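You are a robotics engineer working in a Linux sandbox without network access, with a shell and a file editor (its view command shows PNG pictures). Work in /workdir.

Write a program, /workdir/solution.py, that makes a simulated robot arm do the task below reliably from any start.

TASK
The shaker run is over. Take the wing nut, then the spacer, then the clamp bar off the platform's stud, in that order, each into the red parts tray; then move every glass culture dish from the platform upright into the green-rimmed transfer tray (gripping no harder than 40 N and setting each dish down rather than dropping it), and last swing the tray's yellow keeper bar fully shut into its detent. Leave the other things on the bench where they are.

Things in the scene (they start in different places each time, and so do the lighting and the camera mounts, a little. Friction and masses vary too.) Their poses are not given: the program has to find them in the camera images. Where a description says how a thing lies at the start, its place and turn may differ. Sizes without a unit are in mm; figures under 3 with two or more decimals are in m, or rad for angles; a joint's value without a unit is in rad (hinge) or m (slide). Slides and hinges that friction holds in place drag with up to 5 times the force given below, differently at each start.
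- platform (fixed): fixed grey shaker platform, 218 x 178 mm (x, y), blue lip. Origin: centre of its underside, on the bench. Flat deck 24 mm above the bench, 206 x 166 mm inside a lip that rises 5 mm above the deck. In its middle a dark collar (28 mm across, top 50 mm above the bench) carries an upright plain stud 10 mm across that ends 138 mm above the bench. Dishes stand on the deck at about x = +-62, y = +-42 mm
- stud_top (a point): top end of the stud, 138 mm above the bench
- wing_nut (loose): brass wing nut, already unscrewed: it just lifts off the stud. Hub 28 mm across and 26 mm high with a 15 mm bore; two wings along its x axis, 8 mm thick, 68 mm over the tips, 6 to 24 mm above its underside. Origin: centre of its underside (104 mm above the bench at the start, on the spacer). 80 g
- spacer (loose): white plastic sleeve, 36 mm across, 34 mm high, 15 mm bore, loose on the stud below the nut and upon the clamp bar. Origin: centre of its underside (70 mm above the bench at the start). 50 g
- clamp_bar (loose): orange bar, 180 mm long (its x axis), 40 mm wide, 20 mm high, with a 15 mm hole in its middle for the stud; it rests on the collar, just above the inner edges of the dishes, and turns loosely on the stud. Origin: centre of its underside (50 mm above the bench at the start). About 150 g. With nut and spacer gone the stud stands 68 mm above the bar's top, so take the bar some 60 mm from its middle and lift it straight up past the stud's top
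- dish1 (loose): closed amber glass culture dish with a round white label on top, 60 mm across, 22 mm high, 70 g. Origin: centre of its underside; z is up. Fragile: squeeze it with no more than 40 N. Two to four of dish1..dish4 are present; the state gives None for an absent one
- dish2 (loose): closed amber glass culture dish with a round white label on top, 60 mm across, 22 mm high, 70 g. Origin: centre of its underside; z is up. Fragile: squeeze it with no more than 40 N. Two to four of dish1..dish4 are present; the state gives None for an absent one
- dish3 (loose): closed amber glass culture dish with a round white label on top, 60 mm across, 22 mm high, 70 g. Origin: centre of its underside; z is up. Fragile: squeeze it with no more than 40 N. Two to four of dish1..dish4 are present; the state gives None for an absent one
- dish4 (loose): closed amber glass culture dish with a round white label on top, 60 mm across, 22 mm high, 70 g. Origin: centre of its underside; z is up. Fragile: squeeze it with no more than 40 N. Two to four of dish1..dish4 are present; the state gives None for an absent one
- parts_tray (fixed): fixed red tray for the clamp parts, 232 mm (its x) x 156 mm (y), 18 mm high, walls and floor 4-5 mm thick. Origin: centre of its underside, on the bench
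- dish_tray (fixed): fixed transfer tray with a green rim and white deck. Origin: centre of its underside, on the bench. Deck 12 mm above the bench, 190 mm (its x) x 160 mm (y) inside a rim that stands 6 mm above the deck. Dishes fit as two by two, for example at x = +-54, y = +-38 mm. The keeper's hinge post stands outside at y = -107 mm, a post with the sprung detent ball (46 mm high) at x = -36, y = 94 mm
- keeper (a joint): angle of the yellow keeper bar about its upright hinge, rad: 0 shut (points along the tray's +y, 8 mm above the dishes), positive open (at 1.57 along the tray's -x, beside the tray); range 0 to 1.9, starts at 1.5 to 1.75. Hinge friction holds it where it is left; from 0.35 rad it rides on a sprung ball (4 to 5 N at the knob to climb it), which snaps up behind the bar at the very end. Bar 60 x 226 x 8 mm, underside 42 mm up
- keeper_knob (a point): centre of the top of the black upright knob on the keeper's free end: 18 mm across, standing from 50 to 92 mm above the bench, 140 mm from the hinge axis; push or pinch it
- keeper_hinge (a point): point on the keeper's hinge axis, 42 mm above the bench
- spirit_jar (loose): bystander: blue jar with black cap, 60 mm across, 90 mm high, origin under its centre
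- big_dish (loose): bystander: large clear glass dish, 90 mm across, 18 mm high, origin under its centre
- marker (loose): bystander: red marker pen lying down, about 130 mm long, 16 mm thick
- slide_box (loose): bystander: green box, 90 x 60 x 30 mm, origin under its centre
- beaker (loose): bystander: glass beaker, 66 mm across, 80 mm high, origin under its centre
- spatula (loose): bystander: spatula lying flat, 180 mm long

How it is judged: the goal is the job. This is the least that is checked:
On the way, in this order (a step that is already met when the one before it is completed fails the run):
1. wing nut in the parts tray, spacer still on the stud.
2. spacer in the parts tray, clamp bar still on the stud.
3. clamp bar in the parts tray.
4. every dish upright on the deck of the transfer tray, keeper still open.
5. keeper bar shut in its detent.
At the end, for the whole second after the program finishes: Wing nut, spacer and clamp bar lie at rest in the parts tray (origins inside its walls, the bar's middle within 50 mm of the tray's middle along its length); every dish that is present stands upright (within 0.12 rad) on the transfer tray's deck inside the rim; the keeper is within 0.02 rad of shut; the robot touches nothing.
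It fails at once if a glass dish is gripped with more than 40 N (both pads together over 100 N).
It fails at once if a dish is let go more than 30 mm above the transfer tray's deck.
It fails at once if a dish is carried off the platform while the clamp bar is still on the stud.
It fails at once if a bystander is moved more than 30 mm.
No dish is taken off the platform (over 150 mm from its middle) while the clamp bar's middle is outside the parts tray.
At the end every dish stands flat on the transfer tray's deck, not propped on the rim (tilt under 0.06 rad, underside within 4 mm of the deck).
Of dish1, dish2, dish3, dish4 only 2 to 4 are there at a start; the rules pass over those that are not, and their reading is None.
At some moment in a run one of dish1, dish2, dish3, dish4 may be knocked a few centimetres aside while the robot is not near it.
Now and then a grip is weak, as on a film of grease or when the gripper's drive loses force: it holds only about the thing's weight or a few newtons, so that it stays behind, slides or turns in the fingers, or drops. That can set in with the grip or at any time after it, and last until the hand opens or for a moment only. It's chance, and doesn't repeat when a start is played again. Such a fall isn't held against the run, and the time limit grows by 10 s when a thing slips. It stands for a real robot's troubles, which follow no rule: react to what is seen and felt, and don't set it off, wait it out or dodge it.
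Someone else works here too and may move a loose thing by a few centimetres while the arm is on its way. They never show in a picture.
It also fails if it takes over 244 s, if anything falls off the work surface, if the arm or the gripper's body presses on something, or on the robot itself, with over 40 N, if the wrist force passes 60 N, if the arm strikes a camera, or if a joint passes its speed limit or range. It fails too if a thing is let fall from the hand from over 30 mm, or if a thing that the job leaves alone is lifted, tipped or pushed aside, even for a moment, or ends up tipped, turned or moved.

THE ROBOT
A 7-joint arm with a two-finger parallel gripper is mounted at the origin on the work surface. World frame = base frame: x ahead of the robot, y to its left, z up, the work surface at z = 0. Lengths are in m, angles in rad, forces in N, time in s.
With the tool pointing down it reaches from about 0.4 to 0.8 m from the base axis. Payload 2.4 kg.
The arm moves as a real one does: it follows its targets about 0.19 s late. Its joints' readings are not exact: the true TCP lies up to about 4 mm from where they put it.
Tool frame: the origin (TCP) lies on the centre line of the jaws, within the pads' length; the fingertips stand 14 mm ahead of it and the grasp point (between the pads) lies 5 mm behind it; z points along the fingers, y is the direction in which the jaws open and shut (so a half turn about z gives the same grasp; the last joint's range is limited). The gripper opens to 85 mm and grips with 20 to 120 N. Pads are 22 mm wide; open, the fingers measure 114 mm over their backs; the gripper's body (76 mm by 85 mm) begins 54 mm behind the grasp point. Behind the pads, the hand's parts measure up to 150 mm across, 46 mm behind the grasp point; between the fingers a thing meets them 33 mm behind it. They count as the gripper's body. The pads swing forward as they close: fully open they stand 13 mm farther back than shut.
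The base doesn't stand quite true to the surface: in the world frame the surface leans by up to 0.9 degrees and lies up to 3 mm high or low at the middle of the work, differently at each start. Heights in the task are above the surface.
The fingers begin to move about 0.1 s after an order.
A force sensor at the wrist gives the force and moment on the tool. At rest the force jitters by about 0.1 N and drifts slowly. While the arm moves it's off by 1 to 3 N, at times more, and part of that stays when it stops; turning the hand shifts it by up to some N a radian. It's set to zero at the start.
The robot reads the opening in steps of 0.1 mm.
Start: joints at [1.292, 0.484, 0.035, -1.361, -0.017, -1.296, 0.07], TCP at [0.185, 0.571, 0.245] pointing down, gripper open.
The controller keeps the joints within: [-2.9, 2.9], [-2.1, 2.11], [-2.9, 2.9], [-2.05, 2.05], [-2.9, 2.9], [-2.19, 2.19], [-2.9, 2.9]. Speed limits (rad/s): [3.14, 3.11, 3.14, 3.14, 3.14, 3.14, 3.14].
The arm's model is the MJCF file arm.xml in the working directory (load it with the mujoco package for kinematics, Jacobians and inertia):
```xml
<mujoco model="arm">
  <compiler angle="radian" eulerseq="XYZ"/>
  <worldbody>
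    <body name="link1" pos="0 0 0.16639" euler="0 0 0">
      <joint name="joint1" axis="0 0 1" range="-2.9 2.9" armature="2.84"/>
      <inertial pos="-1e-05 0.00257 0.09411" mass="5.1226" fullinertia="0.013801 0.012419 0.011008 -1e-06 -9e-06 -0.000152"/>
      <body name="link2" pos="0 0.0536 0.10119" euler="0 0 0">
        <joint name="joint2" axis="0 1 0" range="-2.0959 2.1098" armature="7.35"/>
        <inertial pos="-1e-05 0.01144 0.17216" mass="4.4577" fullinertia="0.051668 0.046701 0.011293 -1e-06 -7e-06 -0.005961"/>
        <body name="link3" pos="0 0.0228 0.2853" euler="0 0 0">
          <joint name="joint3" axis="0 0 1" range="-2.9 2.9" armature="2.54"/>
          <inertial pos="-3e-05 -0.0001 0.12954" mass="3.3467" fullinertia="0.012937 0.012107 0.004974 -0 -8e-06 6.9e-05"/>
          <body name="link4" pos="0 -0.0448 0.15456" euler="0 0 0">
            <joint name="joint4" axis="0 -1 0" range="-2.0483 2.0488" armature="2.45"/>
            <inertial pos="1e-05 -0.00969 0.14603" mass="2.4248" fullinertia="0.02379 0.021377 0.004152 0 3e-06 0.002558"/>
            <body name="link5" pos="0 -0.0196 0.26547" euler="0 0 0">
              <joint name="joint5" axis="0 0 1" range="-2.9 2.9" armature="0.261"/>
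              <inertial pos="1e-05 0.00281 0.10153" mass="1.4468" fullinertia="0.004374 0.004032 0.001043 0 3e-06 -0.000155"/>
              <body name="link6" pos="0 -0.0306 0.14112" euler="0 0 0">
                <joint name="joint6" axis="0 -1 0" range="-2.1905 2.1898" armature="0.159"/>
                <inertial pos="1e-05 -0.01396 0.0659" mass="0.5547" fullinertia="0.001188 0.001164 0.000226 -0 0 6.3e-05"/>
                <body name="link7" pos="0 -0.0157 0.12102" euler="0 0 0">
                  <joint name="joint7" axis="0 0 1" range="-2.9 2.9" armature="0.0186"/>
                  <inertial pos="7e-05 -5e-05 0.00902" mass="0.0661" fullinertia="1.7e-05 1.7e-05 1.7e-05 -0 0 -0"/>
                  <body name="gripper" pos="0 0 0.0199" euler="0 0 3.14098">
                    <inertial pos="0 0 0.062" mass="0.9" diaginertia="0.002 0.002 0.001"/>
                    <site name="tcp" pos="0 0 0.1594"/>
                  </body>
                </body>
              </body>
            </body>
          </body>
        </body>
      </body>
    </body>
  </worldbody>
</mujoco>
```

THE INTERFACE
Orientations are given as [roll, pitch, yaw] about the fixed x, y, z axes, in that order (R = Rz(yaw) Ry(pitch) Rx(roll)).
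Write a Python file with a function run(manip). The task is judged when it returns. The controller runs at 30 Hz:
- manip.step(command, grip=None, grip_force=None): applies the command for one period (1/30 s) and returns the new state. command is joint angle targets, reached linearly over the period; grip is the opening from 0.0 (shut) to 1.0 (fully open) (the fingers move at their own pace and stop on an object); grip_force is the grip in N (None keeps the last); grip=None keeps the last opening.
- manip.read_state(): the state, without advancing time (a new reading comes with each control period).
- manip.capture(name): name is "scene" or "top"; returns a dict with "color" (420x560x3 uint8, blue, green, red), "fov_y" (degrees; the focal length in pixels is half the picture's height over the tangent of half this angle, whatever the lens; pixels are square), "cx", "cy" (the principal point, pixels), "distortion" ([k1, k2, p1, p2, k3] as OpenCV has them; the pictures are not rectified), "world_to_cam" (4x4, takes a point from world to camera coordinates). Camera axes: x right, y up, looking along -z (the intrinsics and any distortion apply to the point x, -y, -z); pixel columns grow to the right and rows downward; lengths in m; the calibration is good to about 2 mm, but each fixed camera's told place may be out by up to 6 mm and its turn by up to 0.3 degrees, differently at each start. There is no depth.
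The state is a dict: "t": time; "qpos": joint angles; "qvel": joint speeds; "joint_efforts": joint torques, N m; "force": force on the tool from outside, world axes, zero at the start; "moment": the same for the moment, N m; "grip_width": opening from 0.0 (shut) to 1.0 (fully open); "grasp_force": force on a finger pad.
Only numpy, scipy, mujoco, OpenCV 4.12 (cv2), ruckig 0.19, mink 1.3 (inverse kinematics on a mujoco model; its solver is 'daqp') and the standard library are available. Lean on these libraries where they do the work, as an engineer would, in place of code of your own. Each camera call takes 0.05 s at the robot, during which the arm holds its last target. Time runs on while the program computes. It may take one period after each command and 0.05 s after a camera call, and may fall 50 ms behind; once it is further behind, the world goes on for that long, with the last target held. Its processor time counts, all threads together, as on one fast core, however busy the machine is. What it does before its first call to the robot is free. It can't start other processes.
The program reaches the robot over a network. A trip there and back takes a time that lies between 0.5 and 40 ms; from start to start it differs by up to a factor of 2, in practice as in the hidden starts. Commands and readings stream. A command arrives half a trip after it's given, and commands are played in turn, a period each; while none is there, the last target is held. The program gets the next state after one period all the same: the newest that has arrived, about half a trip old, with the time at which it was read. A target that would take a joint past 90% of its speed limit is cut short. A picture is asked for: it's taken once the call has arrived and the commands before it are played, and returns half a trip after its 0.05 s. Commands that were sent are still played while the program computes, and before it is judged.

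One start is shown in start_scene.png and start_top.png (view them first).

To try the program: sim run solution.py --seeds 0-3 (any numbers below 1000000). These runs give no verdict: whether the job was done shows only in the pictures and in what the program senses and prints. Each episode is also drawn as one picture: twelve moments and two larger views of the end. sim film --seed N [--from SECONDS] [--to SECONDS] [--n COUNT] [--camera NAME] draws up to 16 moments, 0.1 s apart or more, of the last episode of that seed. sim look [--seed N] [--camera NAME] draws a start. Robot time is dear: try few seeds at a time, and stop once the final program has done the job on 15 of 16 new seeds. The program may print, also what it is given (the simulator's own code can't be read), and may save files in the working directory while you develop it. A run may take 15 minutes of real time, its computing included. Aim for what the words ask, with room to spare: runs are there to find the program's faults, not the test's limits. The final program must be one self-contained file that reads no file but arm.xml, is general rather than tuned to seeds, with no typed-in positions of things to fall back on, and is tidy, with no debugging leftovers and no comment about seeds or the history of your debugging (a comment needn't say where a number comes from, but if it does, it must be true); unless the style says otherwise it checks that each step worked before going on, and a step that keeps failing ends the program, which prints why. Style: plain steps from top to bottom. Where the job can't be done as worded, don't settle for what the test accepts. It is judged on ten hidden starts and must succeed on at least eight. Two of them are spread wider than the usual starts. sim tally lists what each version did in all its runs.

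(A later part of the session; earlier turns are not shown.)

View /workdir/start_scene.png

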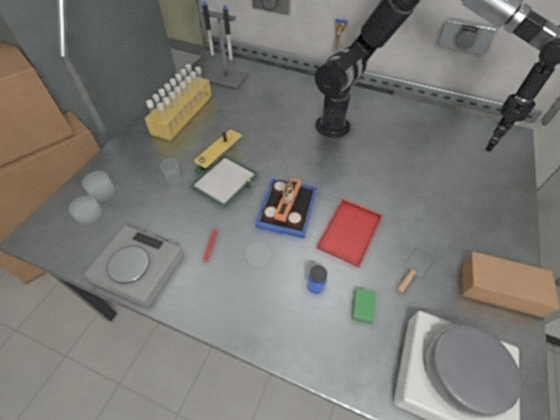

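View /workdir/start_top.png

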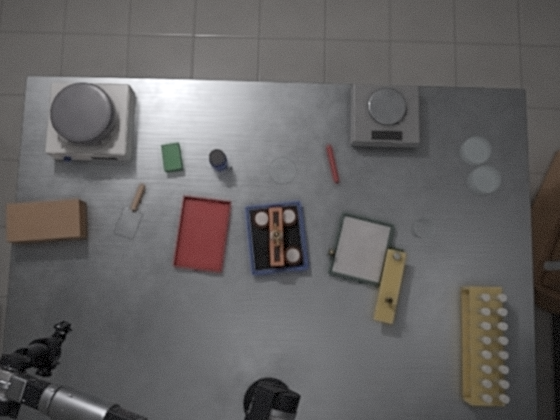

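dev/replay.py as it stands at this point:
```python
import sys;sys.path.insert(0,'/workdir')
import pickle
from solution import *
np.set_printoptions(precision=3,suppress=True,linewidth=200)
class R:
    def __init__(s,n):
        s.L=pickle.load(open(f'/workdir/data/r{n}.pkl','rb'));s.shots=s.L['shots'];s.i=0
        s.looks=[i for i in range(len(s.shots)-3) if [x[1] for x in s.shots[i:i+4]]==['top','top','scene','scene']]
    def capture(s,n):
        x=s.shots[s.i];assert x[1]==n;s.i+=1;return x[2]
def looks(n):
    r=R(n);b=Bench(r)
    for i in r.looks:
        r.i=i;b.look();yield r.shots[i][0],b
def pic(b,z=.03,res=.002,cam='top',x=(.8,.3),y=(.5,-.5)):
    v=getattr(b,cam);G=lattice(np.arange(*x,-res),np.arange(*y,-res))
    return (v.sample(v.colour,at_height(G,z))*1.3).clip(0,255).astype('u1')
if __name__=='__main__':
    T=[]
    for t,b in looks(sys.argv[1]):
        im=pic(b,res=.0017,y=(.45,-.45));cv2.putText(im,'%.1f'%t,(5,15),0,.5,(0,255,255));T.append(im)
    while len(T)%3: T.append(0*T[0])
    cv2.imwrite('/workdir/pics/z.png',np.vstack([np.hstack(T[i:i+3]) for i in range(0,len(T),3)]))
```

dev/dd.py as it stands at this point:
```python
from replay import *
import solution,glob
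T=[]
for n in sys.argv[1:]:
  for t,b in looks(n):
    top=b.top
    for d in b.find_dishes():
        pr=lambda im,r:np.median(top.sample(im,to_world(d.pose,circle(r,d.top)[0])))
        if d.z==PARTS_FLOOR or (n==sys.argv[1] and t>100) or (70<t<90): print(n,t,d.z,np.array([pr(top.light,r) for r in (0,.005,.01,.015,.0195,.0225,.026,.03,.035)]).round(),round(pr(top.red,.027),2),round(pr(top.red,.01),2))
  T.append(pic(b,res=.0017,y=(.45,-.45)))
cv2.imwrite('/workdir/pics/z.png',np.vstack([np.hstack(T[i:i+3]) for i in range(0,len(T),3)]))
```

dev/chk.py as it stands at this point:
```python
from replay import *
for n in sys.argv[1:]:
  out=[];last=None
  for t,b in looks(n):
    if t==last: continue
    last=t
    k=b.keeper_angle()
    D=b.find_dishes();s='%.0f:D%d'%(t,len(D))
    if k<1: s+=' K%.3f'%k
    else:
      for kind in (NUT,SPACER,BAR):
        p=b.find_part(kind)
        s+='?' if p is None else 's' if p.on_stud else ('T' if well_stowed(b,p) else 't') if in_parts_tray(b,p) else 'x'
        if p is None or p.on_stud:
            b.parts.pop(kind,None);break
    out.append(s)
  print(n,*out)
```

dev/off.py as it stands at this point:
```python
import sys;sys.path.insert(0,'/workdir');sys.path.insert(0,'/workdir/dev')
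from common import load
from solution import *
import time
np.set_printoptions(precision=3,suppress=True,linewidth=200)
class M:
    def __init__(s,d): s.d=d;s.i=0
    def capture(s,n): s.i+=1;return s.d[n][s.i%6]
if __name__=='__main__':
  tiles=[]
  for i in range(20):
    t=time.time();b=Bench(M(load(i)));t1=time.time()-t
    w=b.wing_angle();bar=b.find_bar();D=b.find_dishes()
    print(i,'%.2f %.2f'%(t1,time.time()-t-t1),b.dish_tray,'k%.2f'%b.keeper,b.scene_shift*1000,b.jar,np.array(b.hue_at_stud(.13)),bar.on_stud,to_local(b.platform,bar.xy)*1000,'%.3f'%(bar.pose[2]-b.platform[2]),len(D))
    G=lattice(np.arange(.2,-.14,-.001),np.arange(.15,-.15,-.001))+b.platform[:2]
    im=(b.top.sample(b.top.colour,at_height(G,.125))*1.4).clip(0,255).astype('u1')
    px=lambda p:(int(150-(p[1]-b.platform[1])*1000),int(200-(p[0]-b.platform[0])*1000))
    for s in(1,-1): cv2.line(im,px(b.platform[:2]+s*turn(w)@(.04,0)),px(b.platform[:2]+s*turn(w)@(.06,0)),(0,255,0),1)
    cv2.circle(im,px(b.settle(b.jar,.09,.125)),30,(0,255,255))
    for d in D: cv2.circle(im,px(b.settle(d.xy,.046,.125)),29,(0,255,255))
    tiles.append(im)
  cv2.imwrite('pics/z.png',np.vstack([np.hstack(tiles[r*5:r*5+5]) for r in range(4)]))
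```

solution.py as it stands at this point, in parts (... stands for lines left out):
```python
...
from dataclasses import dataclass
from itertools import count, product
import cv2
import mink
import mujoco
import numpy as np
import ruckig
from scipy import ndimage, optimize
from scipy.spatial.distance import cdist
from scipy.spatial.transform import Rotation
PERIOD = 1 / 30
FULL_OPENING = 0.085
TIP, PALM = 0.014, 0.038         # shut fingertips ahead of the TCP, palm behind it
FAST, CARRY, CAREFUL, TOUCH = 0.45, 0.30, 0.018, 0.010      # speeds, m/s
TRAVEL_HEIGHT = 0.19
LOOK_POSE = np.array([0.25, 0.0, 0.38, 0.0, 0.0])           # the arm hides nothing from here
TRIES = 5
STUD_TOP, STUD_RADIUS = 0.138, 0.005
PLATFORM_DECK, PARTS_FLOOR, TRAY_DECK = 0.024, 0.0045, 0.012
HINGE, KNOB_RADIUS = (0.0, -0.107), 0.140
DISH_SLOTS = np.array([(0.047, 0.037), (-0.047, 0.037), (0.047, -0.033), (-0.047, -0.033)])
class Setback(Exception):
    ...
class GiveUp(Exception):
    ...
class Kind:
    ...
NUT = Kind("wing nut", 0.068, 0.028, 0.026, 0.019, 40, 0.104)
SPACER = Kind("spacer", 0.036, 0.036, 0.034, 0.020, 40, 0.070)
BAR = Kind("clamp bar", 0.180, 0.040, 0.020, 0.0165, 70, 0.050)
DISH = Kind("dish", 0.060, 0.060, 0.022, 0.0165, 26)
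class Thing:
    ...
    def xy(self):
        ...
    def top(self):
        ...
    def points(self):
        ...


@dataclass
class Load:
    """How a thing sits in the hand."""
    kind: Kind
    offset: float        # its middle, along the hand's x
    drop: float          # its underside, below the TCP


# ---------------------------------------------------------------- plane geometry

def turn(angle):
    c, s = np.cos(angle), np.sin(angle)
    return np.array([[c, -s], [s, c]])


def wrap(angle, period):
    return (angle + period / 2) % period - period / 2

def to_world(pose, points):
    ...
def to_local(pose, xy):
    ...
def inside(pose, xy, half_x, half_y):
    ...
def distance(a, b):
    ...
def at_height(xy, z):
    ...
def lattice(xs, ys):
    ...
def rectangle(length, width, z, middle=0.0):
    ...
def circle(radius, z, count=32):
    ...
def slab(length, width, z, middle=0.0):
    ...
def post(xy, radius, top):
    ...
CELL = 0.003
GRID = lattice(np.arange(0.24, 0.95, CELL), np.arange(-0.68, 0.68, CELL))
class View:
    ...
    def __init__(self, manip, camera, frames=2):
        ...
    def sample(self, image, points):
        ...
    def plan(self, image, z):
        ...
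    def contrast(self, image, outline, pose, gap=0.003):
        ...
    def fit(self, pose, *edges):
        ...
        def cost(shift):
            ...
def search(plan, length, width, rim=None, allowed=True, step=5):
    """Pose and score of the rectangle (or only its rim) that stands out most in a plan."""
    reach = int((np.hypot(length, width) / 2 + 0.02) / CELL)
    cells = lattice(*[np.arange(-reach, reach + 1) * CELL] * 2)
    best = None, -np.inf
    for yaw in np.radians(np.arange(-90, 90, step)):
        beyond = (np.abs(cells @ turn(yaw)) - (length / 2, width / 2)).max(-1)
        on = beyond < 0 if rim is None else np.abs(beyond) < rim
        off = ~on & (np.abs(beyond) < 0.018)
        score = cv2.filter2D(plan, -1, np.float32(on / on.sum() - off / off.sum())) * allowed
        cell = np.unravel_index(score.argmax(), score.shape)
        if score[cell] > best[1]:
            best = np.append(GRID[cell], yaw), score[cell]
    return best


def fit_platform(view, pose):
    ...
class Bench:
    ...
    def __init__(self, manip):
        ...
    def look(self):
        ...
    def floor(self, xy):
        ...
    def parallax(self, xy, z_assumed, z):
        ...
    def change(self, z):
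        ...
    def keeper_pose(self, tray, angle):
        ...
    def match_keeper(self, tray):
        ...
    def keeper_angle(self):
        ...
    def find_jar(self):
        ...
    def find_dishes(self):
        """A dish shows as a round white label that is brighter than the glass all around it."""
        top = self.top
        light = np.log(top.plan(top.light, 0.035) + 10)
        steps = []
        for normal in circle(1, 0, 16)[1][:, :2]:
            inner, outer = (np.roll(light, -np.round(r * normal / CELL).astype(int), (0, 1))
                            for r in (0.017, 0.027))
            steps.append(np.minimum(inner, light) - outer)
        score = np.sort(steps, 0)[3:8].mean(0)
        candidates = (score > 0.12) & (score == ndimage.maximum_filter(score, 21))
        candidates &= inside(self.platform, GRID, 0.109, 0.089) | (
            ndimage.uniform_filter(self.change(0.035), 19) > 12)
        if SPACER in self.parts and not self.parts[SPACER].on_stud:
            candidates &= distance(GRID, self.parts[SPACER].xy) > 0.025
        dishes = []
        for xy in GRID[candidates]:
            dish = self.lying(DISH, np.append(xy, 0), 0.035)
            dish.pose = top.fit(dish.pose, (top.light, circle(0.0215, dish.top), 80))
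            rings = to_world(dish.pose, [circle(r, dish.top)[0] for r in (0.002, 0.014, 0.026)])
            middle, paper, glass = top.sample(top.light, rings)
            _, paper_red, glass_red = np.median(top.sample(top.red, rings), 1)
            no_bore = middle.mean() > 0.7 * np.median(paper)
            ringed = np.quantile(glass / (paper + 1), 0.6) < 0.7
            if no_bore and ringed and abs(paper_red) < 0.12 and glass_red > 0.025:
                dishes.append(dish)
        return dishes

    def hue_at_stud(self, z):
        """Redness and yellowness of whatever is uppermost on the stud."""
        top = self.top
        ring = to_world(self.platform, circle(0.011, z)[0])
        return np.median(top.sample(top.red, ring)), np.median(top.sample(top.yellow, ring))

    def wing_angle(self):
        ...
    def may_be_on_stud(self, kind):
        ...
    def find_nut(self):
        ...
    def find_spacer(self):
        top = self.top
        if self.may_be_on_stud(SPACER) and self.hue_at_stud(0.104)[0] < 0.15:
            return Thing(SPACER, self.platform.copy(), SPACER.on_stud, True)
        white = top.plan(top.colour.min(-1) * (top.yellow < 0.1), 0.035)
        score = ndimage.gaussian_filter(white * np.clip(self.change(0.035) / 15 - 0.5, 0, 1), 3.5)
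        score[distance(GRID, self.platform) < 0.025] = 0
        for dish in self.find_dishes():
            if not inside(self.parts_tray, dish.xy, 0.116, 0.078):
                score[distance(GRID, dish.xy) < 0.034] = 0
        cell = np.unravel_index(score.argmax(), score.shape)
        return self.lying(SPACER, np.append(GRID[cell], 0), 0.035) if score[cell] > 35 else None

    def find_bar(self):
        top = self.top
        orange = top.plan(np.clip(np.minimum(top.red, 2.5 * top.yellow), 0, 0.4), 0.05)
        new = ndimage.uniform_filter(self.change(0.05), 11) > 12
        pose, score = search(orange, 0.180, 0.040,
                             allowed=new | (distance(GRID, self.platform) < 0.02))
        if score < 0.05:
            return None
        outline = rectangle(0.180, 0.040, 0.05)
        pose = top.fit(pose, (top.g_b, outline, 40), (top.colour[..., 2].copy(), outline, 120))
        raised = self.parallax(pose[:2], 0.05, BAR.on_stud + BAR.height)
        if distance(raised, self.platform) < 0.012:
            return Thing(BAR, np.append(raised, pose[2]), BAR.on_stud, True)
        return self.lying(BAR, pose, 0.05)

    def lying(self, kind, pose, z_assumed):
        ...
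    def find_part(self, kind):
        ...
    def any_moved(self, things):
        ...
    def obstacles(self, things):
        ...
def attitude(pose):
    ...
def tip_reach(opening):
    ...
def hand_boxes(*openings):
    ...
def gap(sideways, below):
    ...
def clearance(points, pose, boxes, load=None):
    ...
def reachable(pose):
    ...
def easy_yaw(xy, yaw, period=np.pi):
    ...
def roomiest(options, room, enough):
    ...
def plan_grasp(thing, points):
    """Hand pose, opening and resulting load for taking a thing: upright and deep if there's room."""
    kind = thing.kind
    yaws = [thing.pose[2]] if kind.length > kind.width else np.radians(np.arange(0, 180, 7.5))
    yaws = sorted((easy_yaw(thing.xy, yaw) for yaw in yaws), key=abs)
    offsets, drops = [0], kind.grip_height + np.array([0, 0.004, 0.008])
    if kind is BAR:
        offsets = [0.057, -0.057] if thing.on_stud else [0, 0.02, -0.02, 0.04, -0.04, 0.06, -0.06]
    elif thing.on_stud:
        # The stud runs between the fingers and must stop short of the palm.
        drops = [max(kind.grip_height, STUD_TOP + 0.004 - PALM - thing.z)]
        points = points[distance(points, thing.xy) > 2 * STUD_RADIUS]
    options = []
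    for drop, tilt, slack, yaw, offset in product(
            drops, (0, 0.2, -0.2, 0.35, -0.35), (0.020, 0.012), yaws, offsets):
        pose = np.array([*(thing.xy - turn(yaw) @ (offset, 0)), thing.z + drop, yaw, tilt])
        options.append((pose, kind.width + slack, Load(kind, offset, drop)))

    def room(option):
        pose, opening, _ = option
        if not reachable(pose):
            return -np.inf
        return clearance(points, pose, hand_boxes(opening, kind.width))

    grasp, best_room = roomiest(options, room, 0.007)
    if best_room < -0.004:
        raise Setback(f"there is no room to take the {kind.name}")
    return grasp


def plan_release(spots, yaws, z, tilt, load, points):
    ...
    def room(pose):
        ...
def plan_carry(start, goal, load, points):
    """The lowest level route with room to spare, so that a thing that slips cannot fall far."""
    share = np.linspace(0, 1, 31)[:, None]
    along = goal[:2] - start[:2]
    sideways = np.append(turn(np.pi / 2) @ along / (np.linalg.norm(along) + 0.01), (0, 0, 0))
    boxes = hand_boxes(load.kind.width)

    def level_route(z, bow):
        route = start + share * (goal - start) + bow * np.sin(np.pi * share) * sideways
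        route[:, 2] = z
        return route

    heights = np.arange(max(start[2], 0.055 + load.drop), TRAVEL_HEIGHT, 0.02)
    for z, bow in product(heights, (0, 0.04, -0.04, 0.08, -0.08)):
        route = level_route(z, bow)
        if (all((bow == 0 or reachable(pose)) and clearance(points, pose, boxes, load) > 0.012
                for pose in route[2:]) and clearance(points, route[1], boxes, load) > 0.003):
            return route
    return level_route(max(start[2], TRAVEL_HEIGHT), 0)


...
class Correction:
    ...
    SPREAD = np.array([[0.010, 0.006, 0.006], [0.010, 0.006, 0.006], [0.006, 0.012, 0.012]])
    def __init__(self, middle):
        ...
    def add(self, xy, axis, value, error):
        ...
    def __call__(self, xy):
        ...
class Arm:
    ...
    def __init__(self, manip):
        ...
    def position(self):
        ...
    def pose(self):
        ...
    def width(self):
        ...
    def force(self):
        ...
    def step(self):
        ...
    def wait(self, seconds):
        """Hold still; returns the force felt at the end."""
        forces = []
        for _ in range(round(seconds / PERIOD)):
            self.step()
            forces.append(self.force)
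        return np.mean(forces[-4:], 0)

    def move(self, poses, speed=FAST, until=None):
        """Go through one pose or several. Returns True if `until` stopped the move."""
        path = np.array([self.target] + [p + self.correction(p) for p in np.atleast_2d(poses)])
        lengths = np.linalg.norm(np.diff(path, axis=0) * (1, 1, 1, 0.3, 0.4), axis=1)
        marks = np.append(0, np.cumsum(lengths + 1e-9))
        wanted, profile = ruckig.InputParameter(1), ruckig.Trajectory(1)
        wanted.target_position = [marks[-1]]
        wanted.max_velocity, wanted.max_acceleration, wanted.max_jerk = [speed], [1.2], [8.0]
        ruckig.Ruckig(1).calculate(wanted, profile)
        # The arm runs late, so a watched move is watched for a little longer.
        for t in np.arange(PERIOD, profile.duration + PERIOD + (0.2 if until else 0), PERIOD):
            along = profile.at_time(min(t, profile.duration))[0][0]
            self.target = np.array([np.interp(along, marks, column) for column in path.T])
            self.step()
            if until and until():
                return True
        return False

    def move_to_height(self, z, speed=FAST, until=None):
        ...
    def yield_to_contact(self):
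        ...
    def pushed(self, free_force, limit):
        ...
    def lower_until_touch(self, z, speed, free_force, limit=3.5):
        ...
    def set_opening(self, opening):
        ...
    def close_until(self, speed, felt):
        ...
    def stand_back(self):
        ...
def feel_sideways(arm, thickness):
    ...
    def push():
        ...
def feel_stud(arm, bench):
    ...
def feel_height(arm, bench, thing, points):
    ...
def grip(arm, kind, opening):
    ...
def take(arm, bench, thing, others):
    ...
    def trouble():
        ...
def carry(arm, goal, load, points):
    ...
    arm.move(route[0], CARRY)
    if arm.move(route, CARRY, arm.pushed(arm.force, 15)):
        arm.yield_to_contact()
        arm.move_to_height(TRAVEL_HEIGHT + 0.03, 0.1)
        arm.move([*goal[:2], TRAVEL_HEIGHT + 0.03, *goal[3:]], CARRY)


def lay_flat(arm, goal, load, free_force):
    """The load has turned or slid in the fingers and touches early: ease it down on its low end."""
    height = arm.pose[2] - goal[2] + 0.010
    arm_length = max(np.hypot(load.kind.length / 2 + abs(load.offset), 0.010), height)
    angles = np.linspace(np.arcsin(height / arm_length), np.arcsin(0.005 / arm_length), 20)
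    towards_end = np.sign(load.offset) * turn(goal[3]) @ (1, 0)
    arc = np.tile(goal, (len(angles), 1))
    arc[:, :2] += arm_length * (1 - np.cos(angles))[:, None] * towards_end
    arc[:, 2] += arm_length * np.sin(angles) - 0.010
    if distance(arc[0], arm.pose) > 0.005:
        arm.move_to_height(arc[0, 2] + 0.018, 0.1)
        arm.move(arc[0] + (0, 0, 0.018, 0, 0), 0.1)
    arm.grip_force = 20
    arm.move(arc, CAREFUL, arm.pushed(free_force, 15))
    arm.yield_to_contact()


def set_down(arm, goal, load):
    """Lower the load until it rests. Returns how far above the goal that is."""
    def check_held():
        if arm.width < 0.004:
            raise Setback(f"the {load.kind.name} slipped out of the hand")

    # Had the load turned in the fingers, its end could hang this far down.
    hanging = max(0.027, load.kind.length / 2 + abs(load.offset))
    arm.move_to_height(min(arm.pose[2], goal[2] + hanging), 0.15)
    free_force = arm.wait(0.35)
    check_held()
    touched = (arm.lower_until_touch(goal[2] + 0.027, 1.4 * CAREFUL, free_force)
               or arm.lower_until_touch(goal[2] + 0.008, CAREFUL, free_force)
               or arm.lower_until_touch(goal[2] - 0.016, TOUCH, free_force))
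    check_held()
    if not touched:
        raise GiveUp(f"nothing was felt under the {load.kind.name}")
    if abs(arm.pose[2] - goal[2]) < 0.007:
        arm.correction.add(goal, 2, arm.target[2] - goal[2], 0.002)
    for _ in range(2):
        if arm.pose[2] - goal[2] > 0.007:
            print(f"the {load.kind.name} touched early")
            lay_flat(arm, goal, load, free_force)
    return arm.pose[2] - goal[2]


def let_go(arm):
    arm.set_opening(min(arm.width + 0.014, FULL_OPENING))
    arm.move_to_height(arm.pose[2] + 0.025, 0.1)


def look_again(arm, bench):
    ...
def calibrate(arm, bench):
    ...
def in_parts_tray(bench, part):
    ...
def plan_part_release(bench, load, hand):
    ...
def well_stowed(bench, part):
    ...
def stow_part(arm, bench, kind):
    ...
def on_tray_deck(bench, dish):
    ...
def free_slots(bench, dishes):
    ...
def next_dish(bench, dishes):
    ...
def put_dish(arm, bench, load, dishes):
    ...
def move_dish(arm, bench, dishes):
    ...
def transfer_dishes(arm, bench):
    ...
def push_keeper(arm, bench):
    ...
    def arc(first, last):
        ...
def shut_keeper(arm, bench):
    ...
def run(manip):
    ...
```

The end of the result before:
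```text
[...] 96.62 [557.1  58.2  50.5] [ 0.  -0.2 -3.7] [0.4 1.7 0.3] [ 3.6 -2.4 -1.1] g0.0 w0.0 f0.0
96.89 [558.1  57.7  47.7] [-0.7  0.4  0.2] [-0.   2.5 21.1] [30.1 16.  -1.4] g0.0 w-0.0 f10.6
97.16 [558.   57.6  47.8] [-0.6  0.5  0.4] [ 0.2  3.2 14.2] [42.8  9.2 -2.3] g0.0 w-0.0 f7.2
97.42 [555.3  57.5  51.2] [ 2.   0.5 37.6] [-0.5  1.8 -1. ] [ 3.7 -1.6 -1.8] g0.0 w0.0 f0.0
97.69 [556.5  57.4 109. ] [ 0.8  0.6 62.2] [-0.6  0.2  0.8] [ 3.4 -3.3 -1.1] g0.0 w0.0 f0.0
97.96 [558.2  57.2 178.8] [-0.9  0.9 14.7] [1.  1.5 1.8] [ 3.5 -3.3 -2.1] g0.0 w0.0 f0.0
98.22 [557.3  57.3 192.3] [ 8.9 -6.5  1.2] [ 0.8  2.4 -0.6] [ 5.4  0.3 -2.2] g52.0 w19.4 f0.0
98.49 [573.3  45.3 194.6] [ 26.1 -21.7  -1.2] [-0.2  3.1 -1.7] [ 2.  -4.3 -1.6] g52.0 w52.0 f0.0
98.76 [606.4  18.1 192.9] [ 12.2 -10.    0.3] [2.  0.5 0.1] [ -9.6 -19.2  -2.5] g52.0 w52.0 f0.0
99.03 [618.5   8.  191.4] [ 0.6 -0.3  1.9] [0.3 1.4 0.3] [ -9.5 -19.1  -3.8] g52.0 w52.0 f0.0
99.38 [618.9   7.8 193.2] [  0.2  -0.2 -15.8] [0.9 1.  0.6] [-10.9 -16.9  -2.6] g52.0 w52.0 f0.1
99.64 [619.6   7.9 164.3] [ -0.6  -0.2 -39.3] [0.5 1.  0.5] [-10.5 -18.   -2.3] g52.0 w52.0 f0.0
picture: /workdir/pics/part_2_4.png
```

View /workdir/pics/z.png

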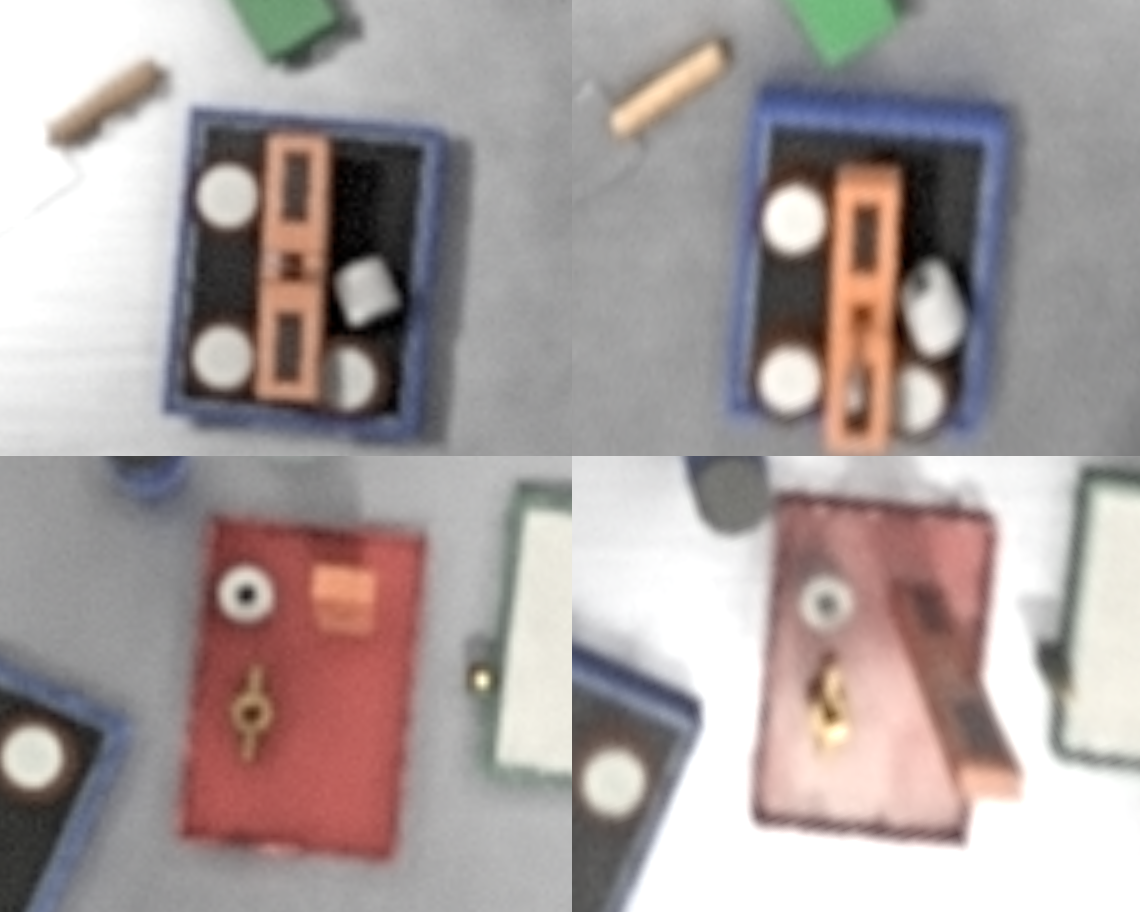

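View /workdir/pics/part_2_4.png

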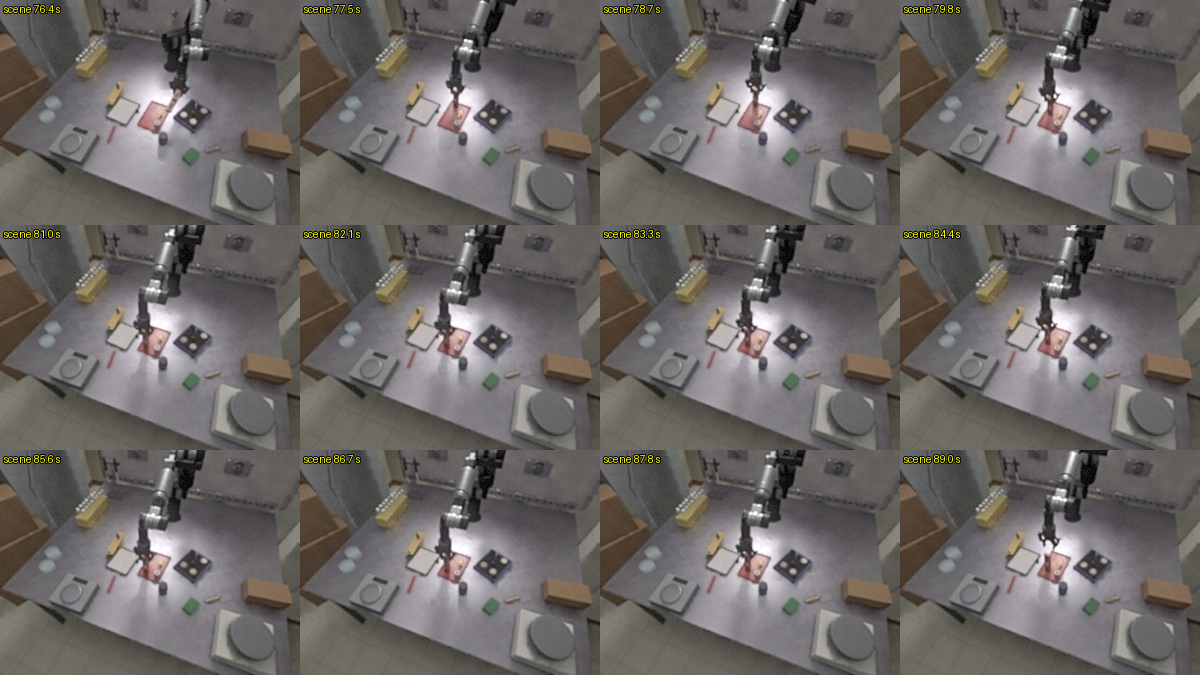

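```bash
cd /workdir; cat > dev/dd.py <<'E'
from replay import *
import solution,glob
from off import M,load
rows=[];bs=[]
sr=solution.search
def s2(plan,l,w,**k):
    r=sr(plan,l,w,**k)
    if l==.18: bs.append((round(float(r[1]),3),n,round(t)))
    return r
solution.search=s2
def src():
    for n in '229223 231104 230925 230800 230850 232554 232758 238091 239822 239864'.split():
        last=None
        for t,b in looks(n):
            if t!=last and b.keeper_angle()>1: yield n,t,b
            last=t
    for i in range(20): yield f's{i}',0,Bench(M(load(i)))
for n,t,b in src():
    top=b.top;bar=b.find_bar()
    for d in b.find_dishes():
        S=lambda im,r:top.sample(im,to_world(d.pose,circle(r,d.top)[0]))
        red=S(top.red,.027)-np.median(S(top.red,.01)); e=S(top.light,.0185)/S(top.light,.012); e2=S(top.light,.0215)/S(top.light,.012)
        rows.append((*np.quantile(red,[.15,.3,.5]),*np.quantile(e,[.15,.5]),e2.std(),d.z,bar.on_stud,n,round(t)))
for k in (1,3):
    print('by',k)
    for r in sorted(rows,key=lambda r:r[k])[:14]: print(np.array(r[:7]),r[7:])
print(np.median([r[:6] for r in rows],0),len(rows));print(sorted(bs)[:6],sorted(bs)[len(bs)//2])
E
python dev/dd.py
```

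```text
by 1
[-0.011 -0.001  0.018  0.606  0.723  0.176  0.024] (True, '239822', 53)
[-0.007  0.003  0.02   0.61   0.749  0.177  0.024] (True, '239822', 63)
[-0.003  0.008  0.024  0.61   0.744  0.177  0.024] (True, '239822', 74)
[0.004 0.013 0.021 0.602 0.746 0.177 0.024] (True, '239822', 95)
[0.005 0.013 0.022 0.586 0.745 0.175 0.024] (True, '239822', 85)
[0.018 0.023 0.032 0.83  0.846 0.021 0.012] (False, '238091', 148)
[0.021 0.025 0.031 0.829 0.851 0.045 0.012] (False, '232554', 94)
[0.02  0.026 0.033 0.838 0.857 0.039 0.012] (False, '232554', 110)
[0.019 0.026 0.033 0.836 0.848 0.025 0.012] (False, '238091', 132)
[0.022 0.026 0.031 0.831 0.847 0.032 0.012] (False, '232554', 110)
[0.024 0.026 0.031 0.817 0.852 0.047 0.012] (False, '238091', 148)
[0.041 0.045 0.051 0.846 0.867 0.021 0.012] (False, '229223', 120)
[0.042 0.046 0.052 0.841 0.868 0.029 0.012] (False, '229223', 103)
[0.043 0.047 0.052 0.844 0.858 0.023 0.012] (False, '229223', 87)
by 3
[0.133 0.141 0.151 0.508 0.766 0.216 0.024] (True, '232554', 38)
[0.139 0.143 0.154 0.521 0.783 0.221 0.024] (True, 's5', 0)
[0.183 0.188 0.199 0.563 0.733 0.153 0.024] (True, '230925', 38)
[0.186 0.193 0.208 0.581 0.726 0.153 0.024] (True, '239822', 40)
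[0.005 0.013 0.022 0.586 0.745 0.175 0.024] (True, '239822', 85)
[0.18  0.184 0.197 0.587 0.747 0.162 0.024] (True, '230925', 54)
[0.179 0.185 0.195 0.588 0.785 0.159 0.024] (True, 's2', 0)
[0.182 0.194 0.2   0.596 0.745 0.158 0.024] (True, '230925', 2)
[0.182 0.194 0.2   0.596 0.745 0.158 0.024] (True, '239822', 2)
[0.004 0.013 0.021 0.602 0.746 0.177 0.024] (True, '239822', 95)
[-0.011 -0.001  0.018  0.606  0.723  0.176  0.024] (True, '239822', 53)
[-0.007  0.003  0.02   0.61   0.749  0.177  0.024] (True, '239822', 63)
[-0.003  0.008  0.024  0.61   0.744  0.177  0.024] (True, '239822', 74)
[0.148 0.153 0.161 0.614 0.772 0.229 0.024] (True, '232554', 2)
[0.108 0.12  0.144 0.831 0.871 0.053] 276
[(0.115, '232758', 37), (0.123, '230800', 37), (0.124, '239864', 90), (0.124, 's17', 0), (0.125, '230800', 45), (0.129, '232758', 2)] (0.168, '232758', 81)
```

```bash
cd /workdir; cat > dev/ed.py <<'E'
s=open('/workdir/solution.py').read()
def between(a,b,new):
    global s
    i=s.index(a); j=s.index(b,i) if b else len(s); s=s[:i]+new+s[j:]
def rep(a,b):
    global s
    assert s.count(a)==1,(s.count(a),a)
    s=s.replace(a,b)
def save(): open('/workdir/solution.py','w').write(s)
E
python - <<'E'
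exec(open('dev/ed.py').read())
between('''            rings = to_world(dish.pose''','''    def hue_at_stud''','''            if self.looks_like_dish(dish):
                dishes.append(dish)
        return dishes

    def looks_like_dish(self, dish):
        """White right to its middle, with darker amber glass around: unlike the spacer."""
        rings = to_world(dish.pose, [circle(r, dish.top)[0] for r in (0.002, 0.013, 0.0265)])
        middle, label, glass = self.top.sample(self.top.light, rings)
        _, label_red, glass_red = self.top.sample(self.top.red, rings)
        # On the platform the bar may hide part of it, but the amber shows best on the dark mat.
        seen, amber = (0.6, 0.05) if dish.z == PLATFORM_DECK else (0.8, 0.005)
        return (middle.mean() > 0.7 * np.median(label) and abs(np.median(label_red)) < 0.12
                and np.quantile(glass / (label + 1), seen) < 0.7
                and np.quantile(glass_red, 0.3) - np.median(label_red) > amber)

''')
between('''        score = ndimage.gaussian_filter(white''','''        cell = np.unravel_index(score.argmax(), score.shape)
        return self.lying(SPACER''','''        white *= np.clip(self.change(0.035) / 15 - 0.5, 0, 1)
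        white[distance(GRID, self.platform) < 0.018] = 0
        for dish in self.find_dishes():
            if dish.z == PLATFORM_DECK:
                white[distance(GRID, dish.xy) < 0.029] = 0
        score = ndimage.gaussian_filter(white, 3.5)
''')
between('''    def find_bar(''','''        outline = rectangle(0.180, 0.040, 0.05)''','''    def find_bar(self):
        top = self.top
        orange = np.clip(np.minimum(top.red, 2.5 * top.yellow), 0, 0.4)
        new = ndimage.uniform_filter(self.change(0.05), 11) > 12
        pose, _ = search(top.plan(orange, 0.05), 0.180, 0.040,
                         allowed=new | (distance(GRID, self.platform) < 0.02))
        stations = lattice(np.linspace(-0.08, 0.08, 17), np.linspace(-0.016, 0.016, 9))
        along = top.sample(orange, to_world(pose, at_height(stations, 0.05))).max(1)
        if np.quantile(along, 0.3) < 0.6 * max(np.quantile(along, 0.85), 0.2):
            return None
''')
rep("kind.grip_height + np.array([0, 0.004, 0.008])","np.arange(kind.grip_height, kind.height + 0.005, 0.004)")
rep('''    drop: float          # its underside, below the TCP
''','''    drop: float          # its underside, below the TCP

    @property
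    def overhang(self):
        """How far its end would hang down if it turned in the fingers."""
        return self.kind.length / 2 + abs(self.offset)
''')
rep('''    heights = np.arange(max(start[2], 0.055 + load.drop), TRAVEL_HEIGHT, 0.02)
''','''    lowest = max(start[2], 0.055 + load.drop, 0.035 + load.overhang)
    heights = np.arange(lowest, TRAVEL_HEIGHT, 0.02)
''')
rep("level_route(max(start[2], TRAVEL_HEIGHT), 0)","level_route(max(lowest, TRAVEL_HEIGHT), 0)")
rep('''    def move(self, poses, speed=FAST, until=None):
        """Go through one pose or several. Returns True if `until` stopped the move."""
''','''    def move(self, poses, speed=FAST, until=None, press=None):
        """Go through one pose or several. Returns True if `until` stopped the move.

        With `press`, the hand rides above its path as far as it takes to feel no more upward force.
        """
''')
rep('''        # The arm runs late, so''','''        lift = 0.0
        # The arm runs late, so''')
rep('''for column in path.T])
''','''for column in path.T])
            if press is not None:
                lift = max(0.0, lift + 3e-4 * (self.force[2] - press) * PERIOD)
                self.target[2] += lift
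''')
between('''def lay_flat''','''def let_go''','''def lay_flat(arm, goal, load, free_force):
    """The load has turned or slid in the fingers and touches early: ease it down on its low end."""
    pivot = 0.010                        # the pads' contact, above the load's underside
    height = arm.pose[2] - goal[2] + pivot
    radius = max(np.hypot(load.overhang, pivot), height)
    angles = np.linspace(np.arcsin(height / radius), np.arcsin(pivot / radius), 20)
    towards_end = np.sign(load.offset) * turn(goal[3]) @ (1, 0)
    arc = np.tile(goal, (len(angles), 1))
    arc[:, :2] += radius * (1 - np.cos(angles))[:, None] * towards_end
    arc[:, 2] += radius * np.sin(angles) - pivot
    if distance(arc[0], arm.pose) > 0.005:
        arm.move_to_height(arc[0, 2] + 0.018, 0.1)
        arm.move(arc[0] + (0, 0, 0.018, 0, 0), 0.1)
        arm.lower_until_touch(arc[0, 2], CAREFUL, free_force)
    if not arm.move(arc[1:], CAREFUL, arm.pushed(free_force, 28), press=free_force[2] + 8):
        arm.lower_until_touch(goal[2] - 0.003, TOUCH, free_force, limit=14)
    arm.yield_to_contact()


def set_down(arm, goal, load):
    """Lower the load until it rests. Returns how far above the goal that is."""
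    def check_held():
        if arm.width < 0.004:
            raise Setback(f"the {load.kind.name} slipped out of the hand")

    arm.move_to_height(min(arm.pose[2], goal[2] + max(0.028, 1.08 * load.overhang)), 0.15)
    free_force = arm.wait(0.35)
    check_held()
    # Nothing is felt if the grip is so weak that the fingers slide down past the resting load.
    touched = (load.kind is BAR and arm.lower_until_touch(goal[2] + 0.028, 1.3 * CAREFUL, free_force)
               or arm.lower_until_touch(goal[2] + 0.008, CAREFUL, free_force)
               or arm.lower_until_touch(goal[2] - 0.016, TOUCH, free_force))
    check_held()
    early = arm.pose[2] - goal[2]
    if early > 0.007:
        print(f"the {load.kind.name} touched {early * 1000:.0f} mm early")
        lay_flat(arm, goal, load, free_force)
    elif touched and early > -0.007:
        arm.correction.add(goal, 2, arm.target[2] - goal[2], 0.002)
    return arm.pose[2] - goal[2]


''')
save()
E
python dev/chk.py 229223 231104 230925 230800 230850 232554 232758 238091 239822 239864; python dev/off.py | awk '{printf "%s ", $NF}'
python - <<'E'
import sys;sys.path.insert(0,'/workdir/dev')
from replay import *
for t,b in looks('239822'):
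    if t>50:
        b.find_part(NUT);p=b.find_part(SPACER);o=[b.parts[NUT],b.find_bar()]+b.find_dishes();print(p.pose,len(o));print(plan_grasp(p,b.obstacles(o)));break
E
```

```text
229223 2:D3s 36:D3Ts 53:D3TTs 70:D3TTT 87:D3TTT 103:D3TTT 120:D3TTT 139:D0 K0.005
231104 2:D4s 37:D3Ts 54:D3TTs 71:D4TTT 87:D4TTT 103:D4TTT 120:D4TTT 136:D4TTT 147:D4TTT
230925 2:D3s 38:D3Ts 54:D3TTs 70:D3TTT 86:D3TTT 104:D3TTT 121:D3TTT 140:D0 K0.002
230800 2:D2s 37:D1Ts 45:D1Ts 61:D1TTs 77:D2TTT 93:D2TTT 109:D2TTT 128:D0 K-0.005
230850 2:D3s 36:D3Ts 52:D3TTs 68:D3TTT 84:D3TTT 101:D3TTT 119:D3TTT 137:D1 K-0.008
232554 2:D2s 38:D2Ts 45:D2Ts 61:D1TTs 78:D2TTT 94:D2TTT 110:D2TTT 129:D0 K-0.003
232758 2:D3s 37:D3Ts 53:D3TTs 70:D3TTT 81:D3TTT 89:D3TTT 105:D3TTT 121:D3TTT 138:D3TTT
238091 2:D2s 36:D2xs 59:D1Ts 72:D2Tts 90:D2tTs 102:D2TTT 115:D2TTT 132:D2TTT 148:D2TTT 168:D0 K-0.005
239822 2:D3s 40:D3Ts 53:D3Txs 63:D3Txs 74:D3Txs 85:D3Txs 95:D3Txs
239864 2:D3s 38:D3Ts 51:D3Txs 68:D3TTs 90:D3TT?
4 [0.476 0.241 0.   ] 5
(array([ 0.476,  0.241,  0.06 ,  1.833, -0.2  ]), 0.055999999999999994, Load(kind=Kind(name='spacer', length=0.036, width=0.036, height=0.034, grip_height=0.02, force=40, on_stud=0.07), offset=0, drop=np.float64(0.036000000000000004)))
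Traceback (most recent call last):
  File "/workdir/dev/off.py", line 19, in <module>
    cv2.circle(im,px(b.settle(b.jar,.09,.125)),30,(0,255,255))
                     ^^^^^^^^
AttributeError: 'Bench' object has no attribute 'settle'
```

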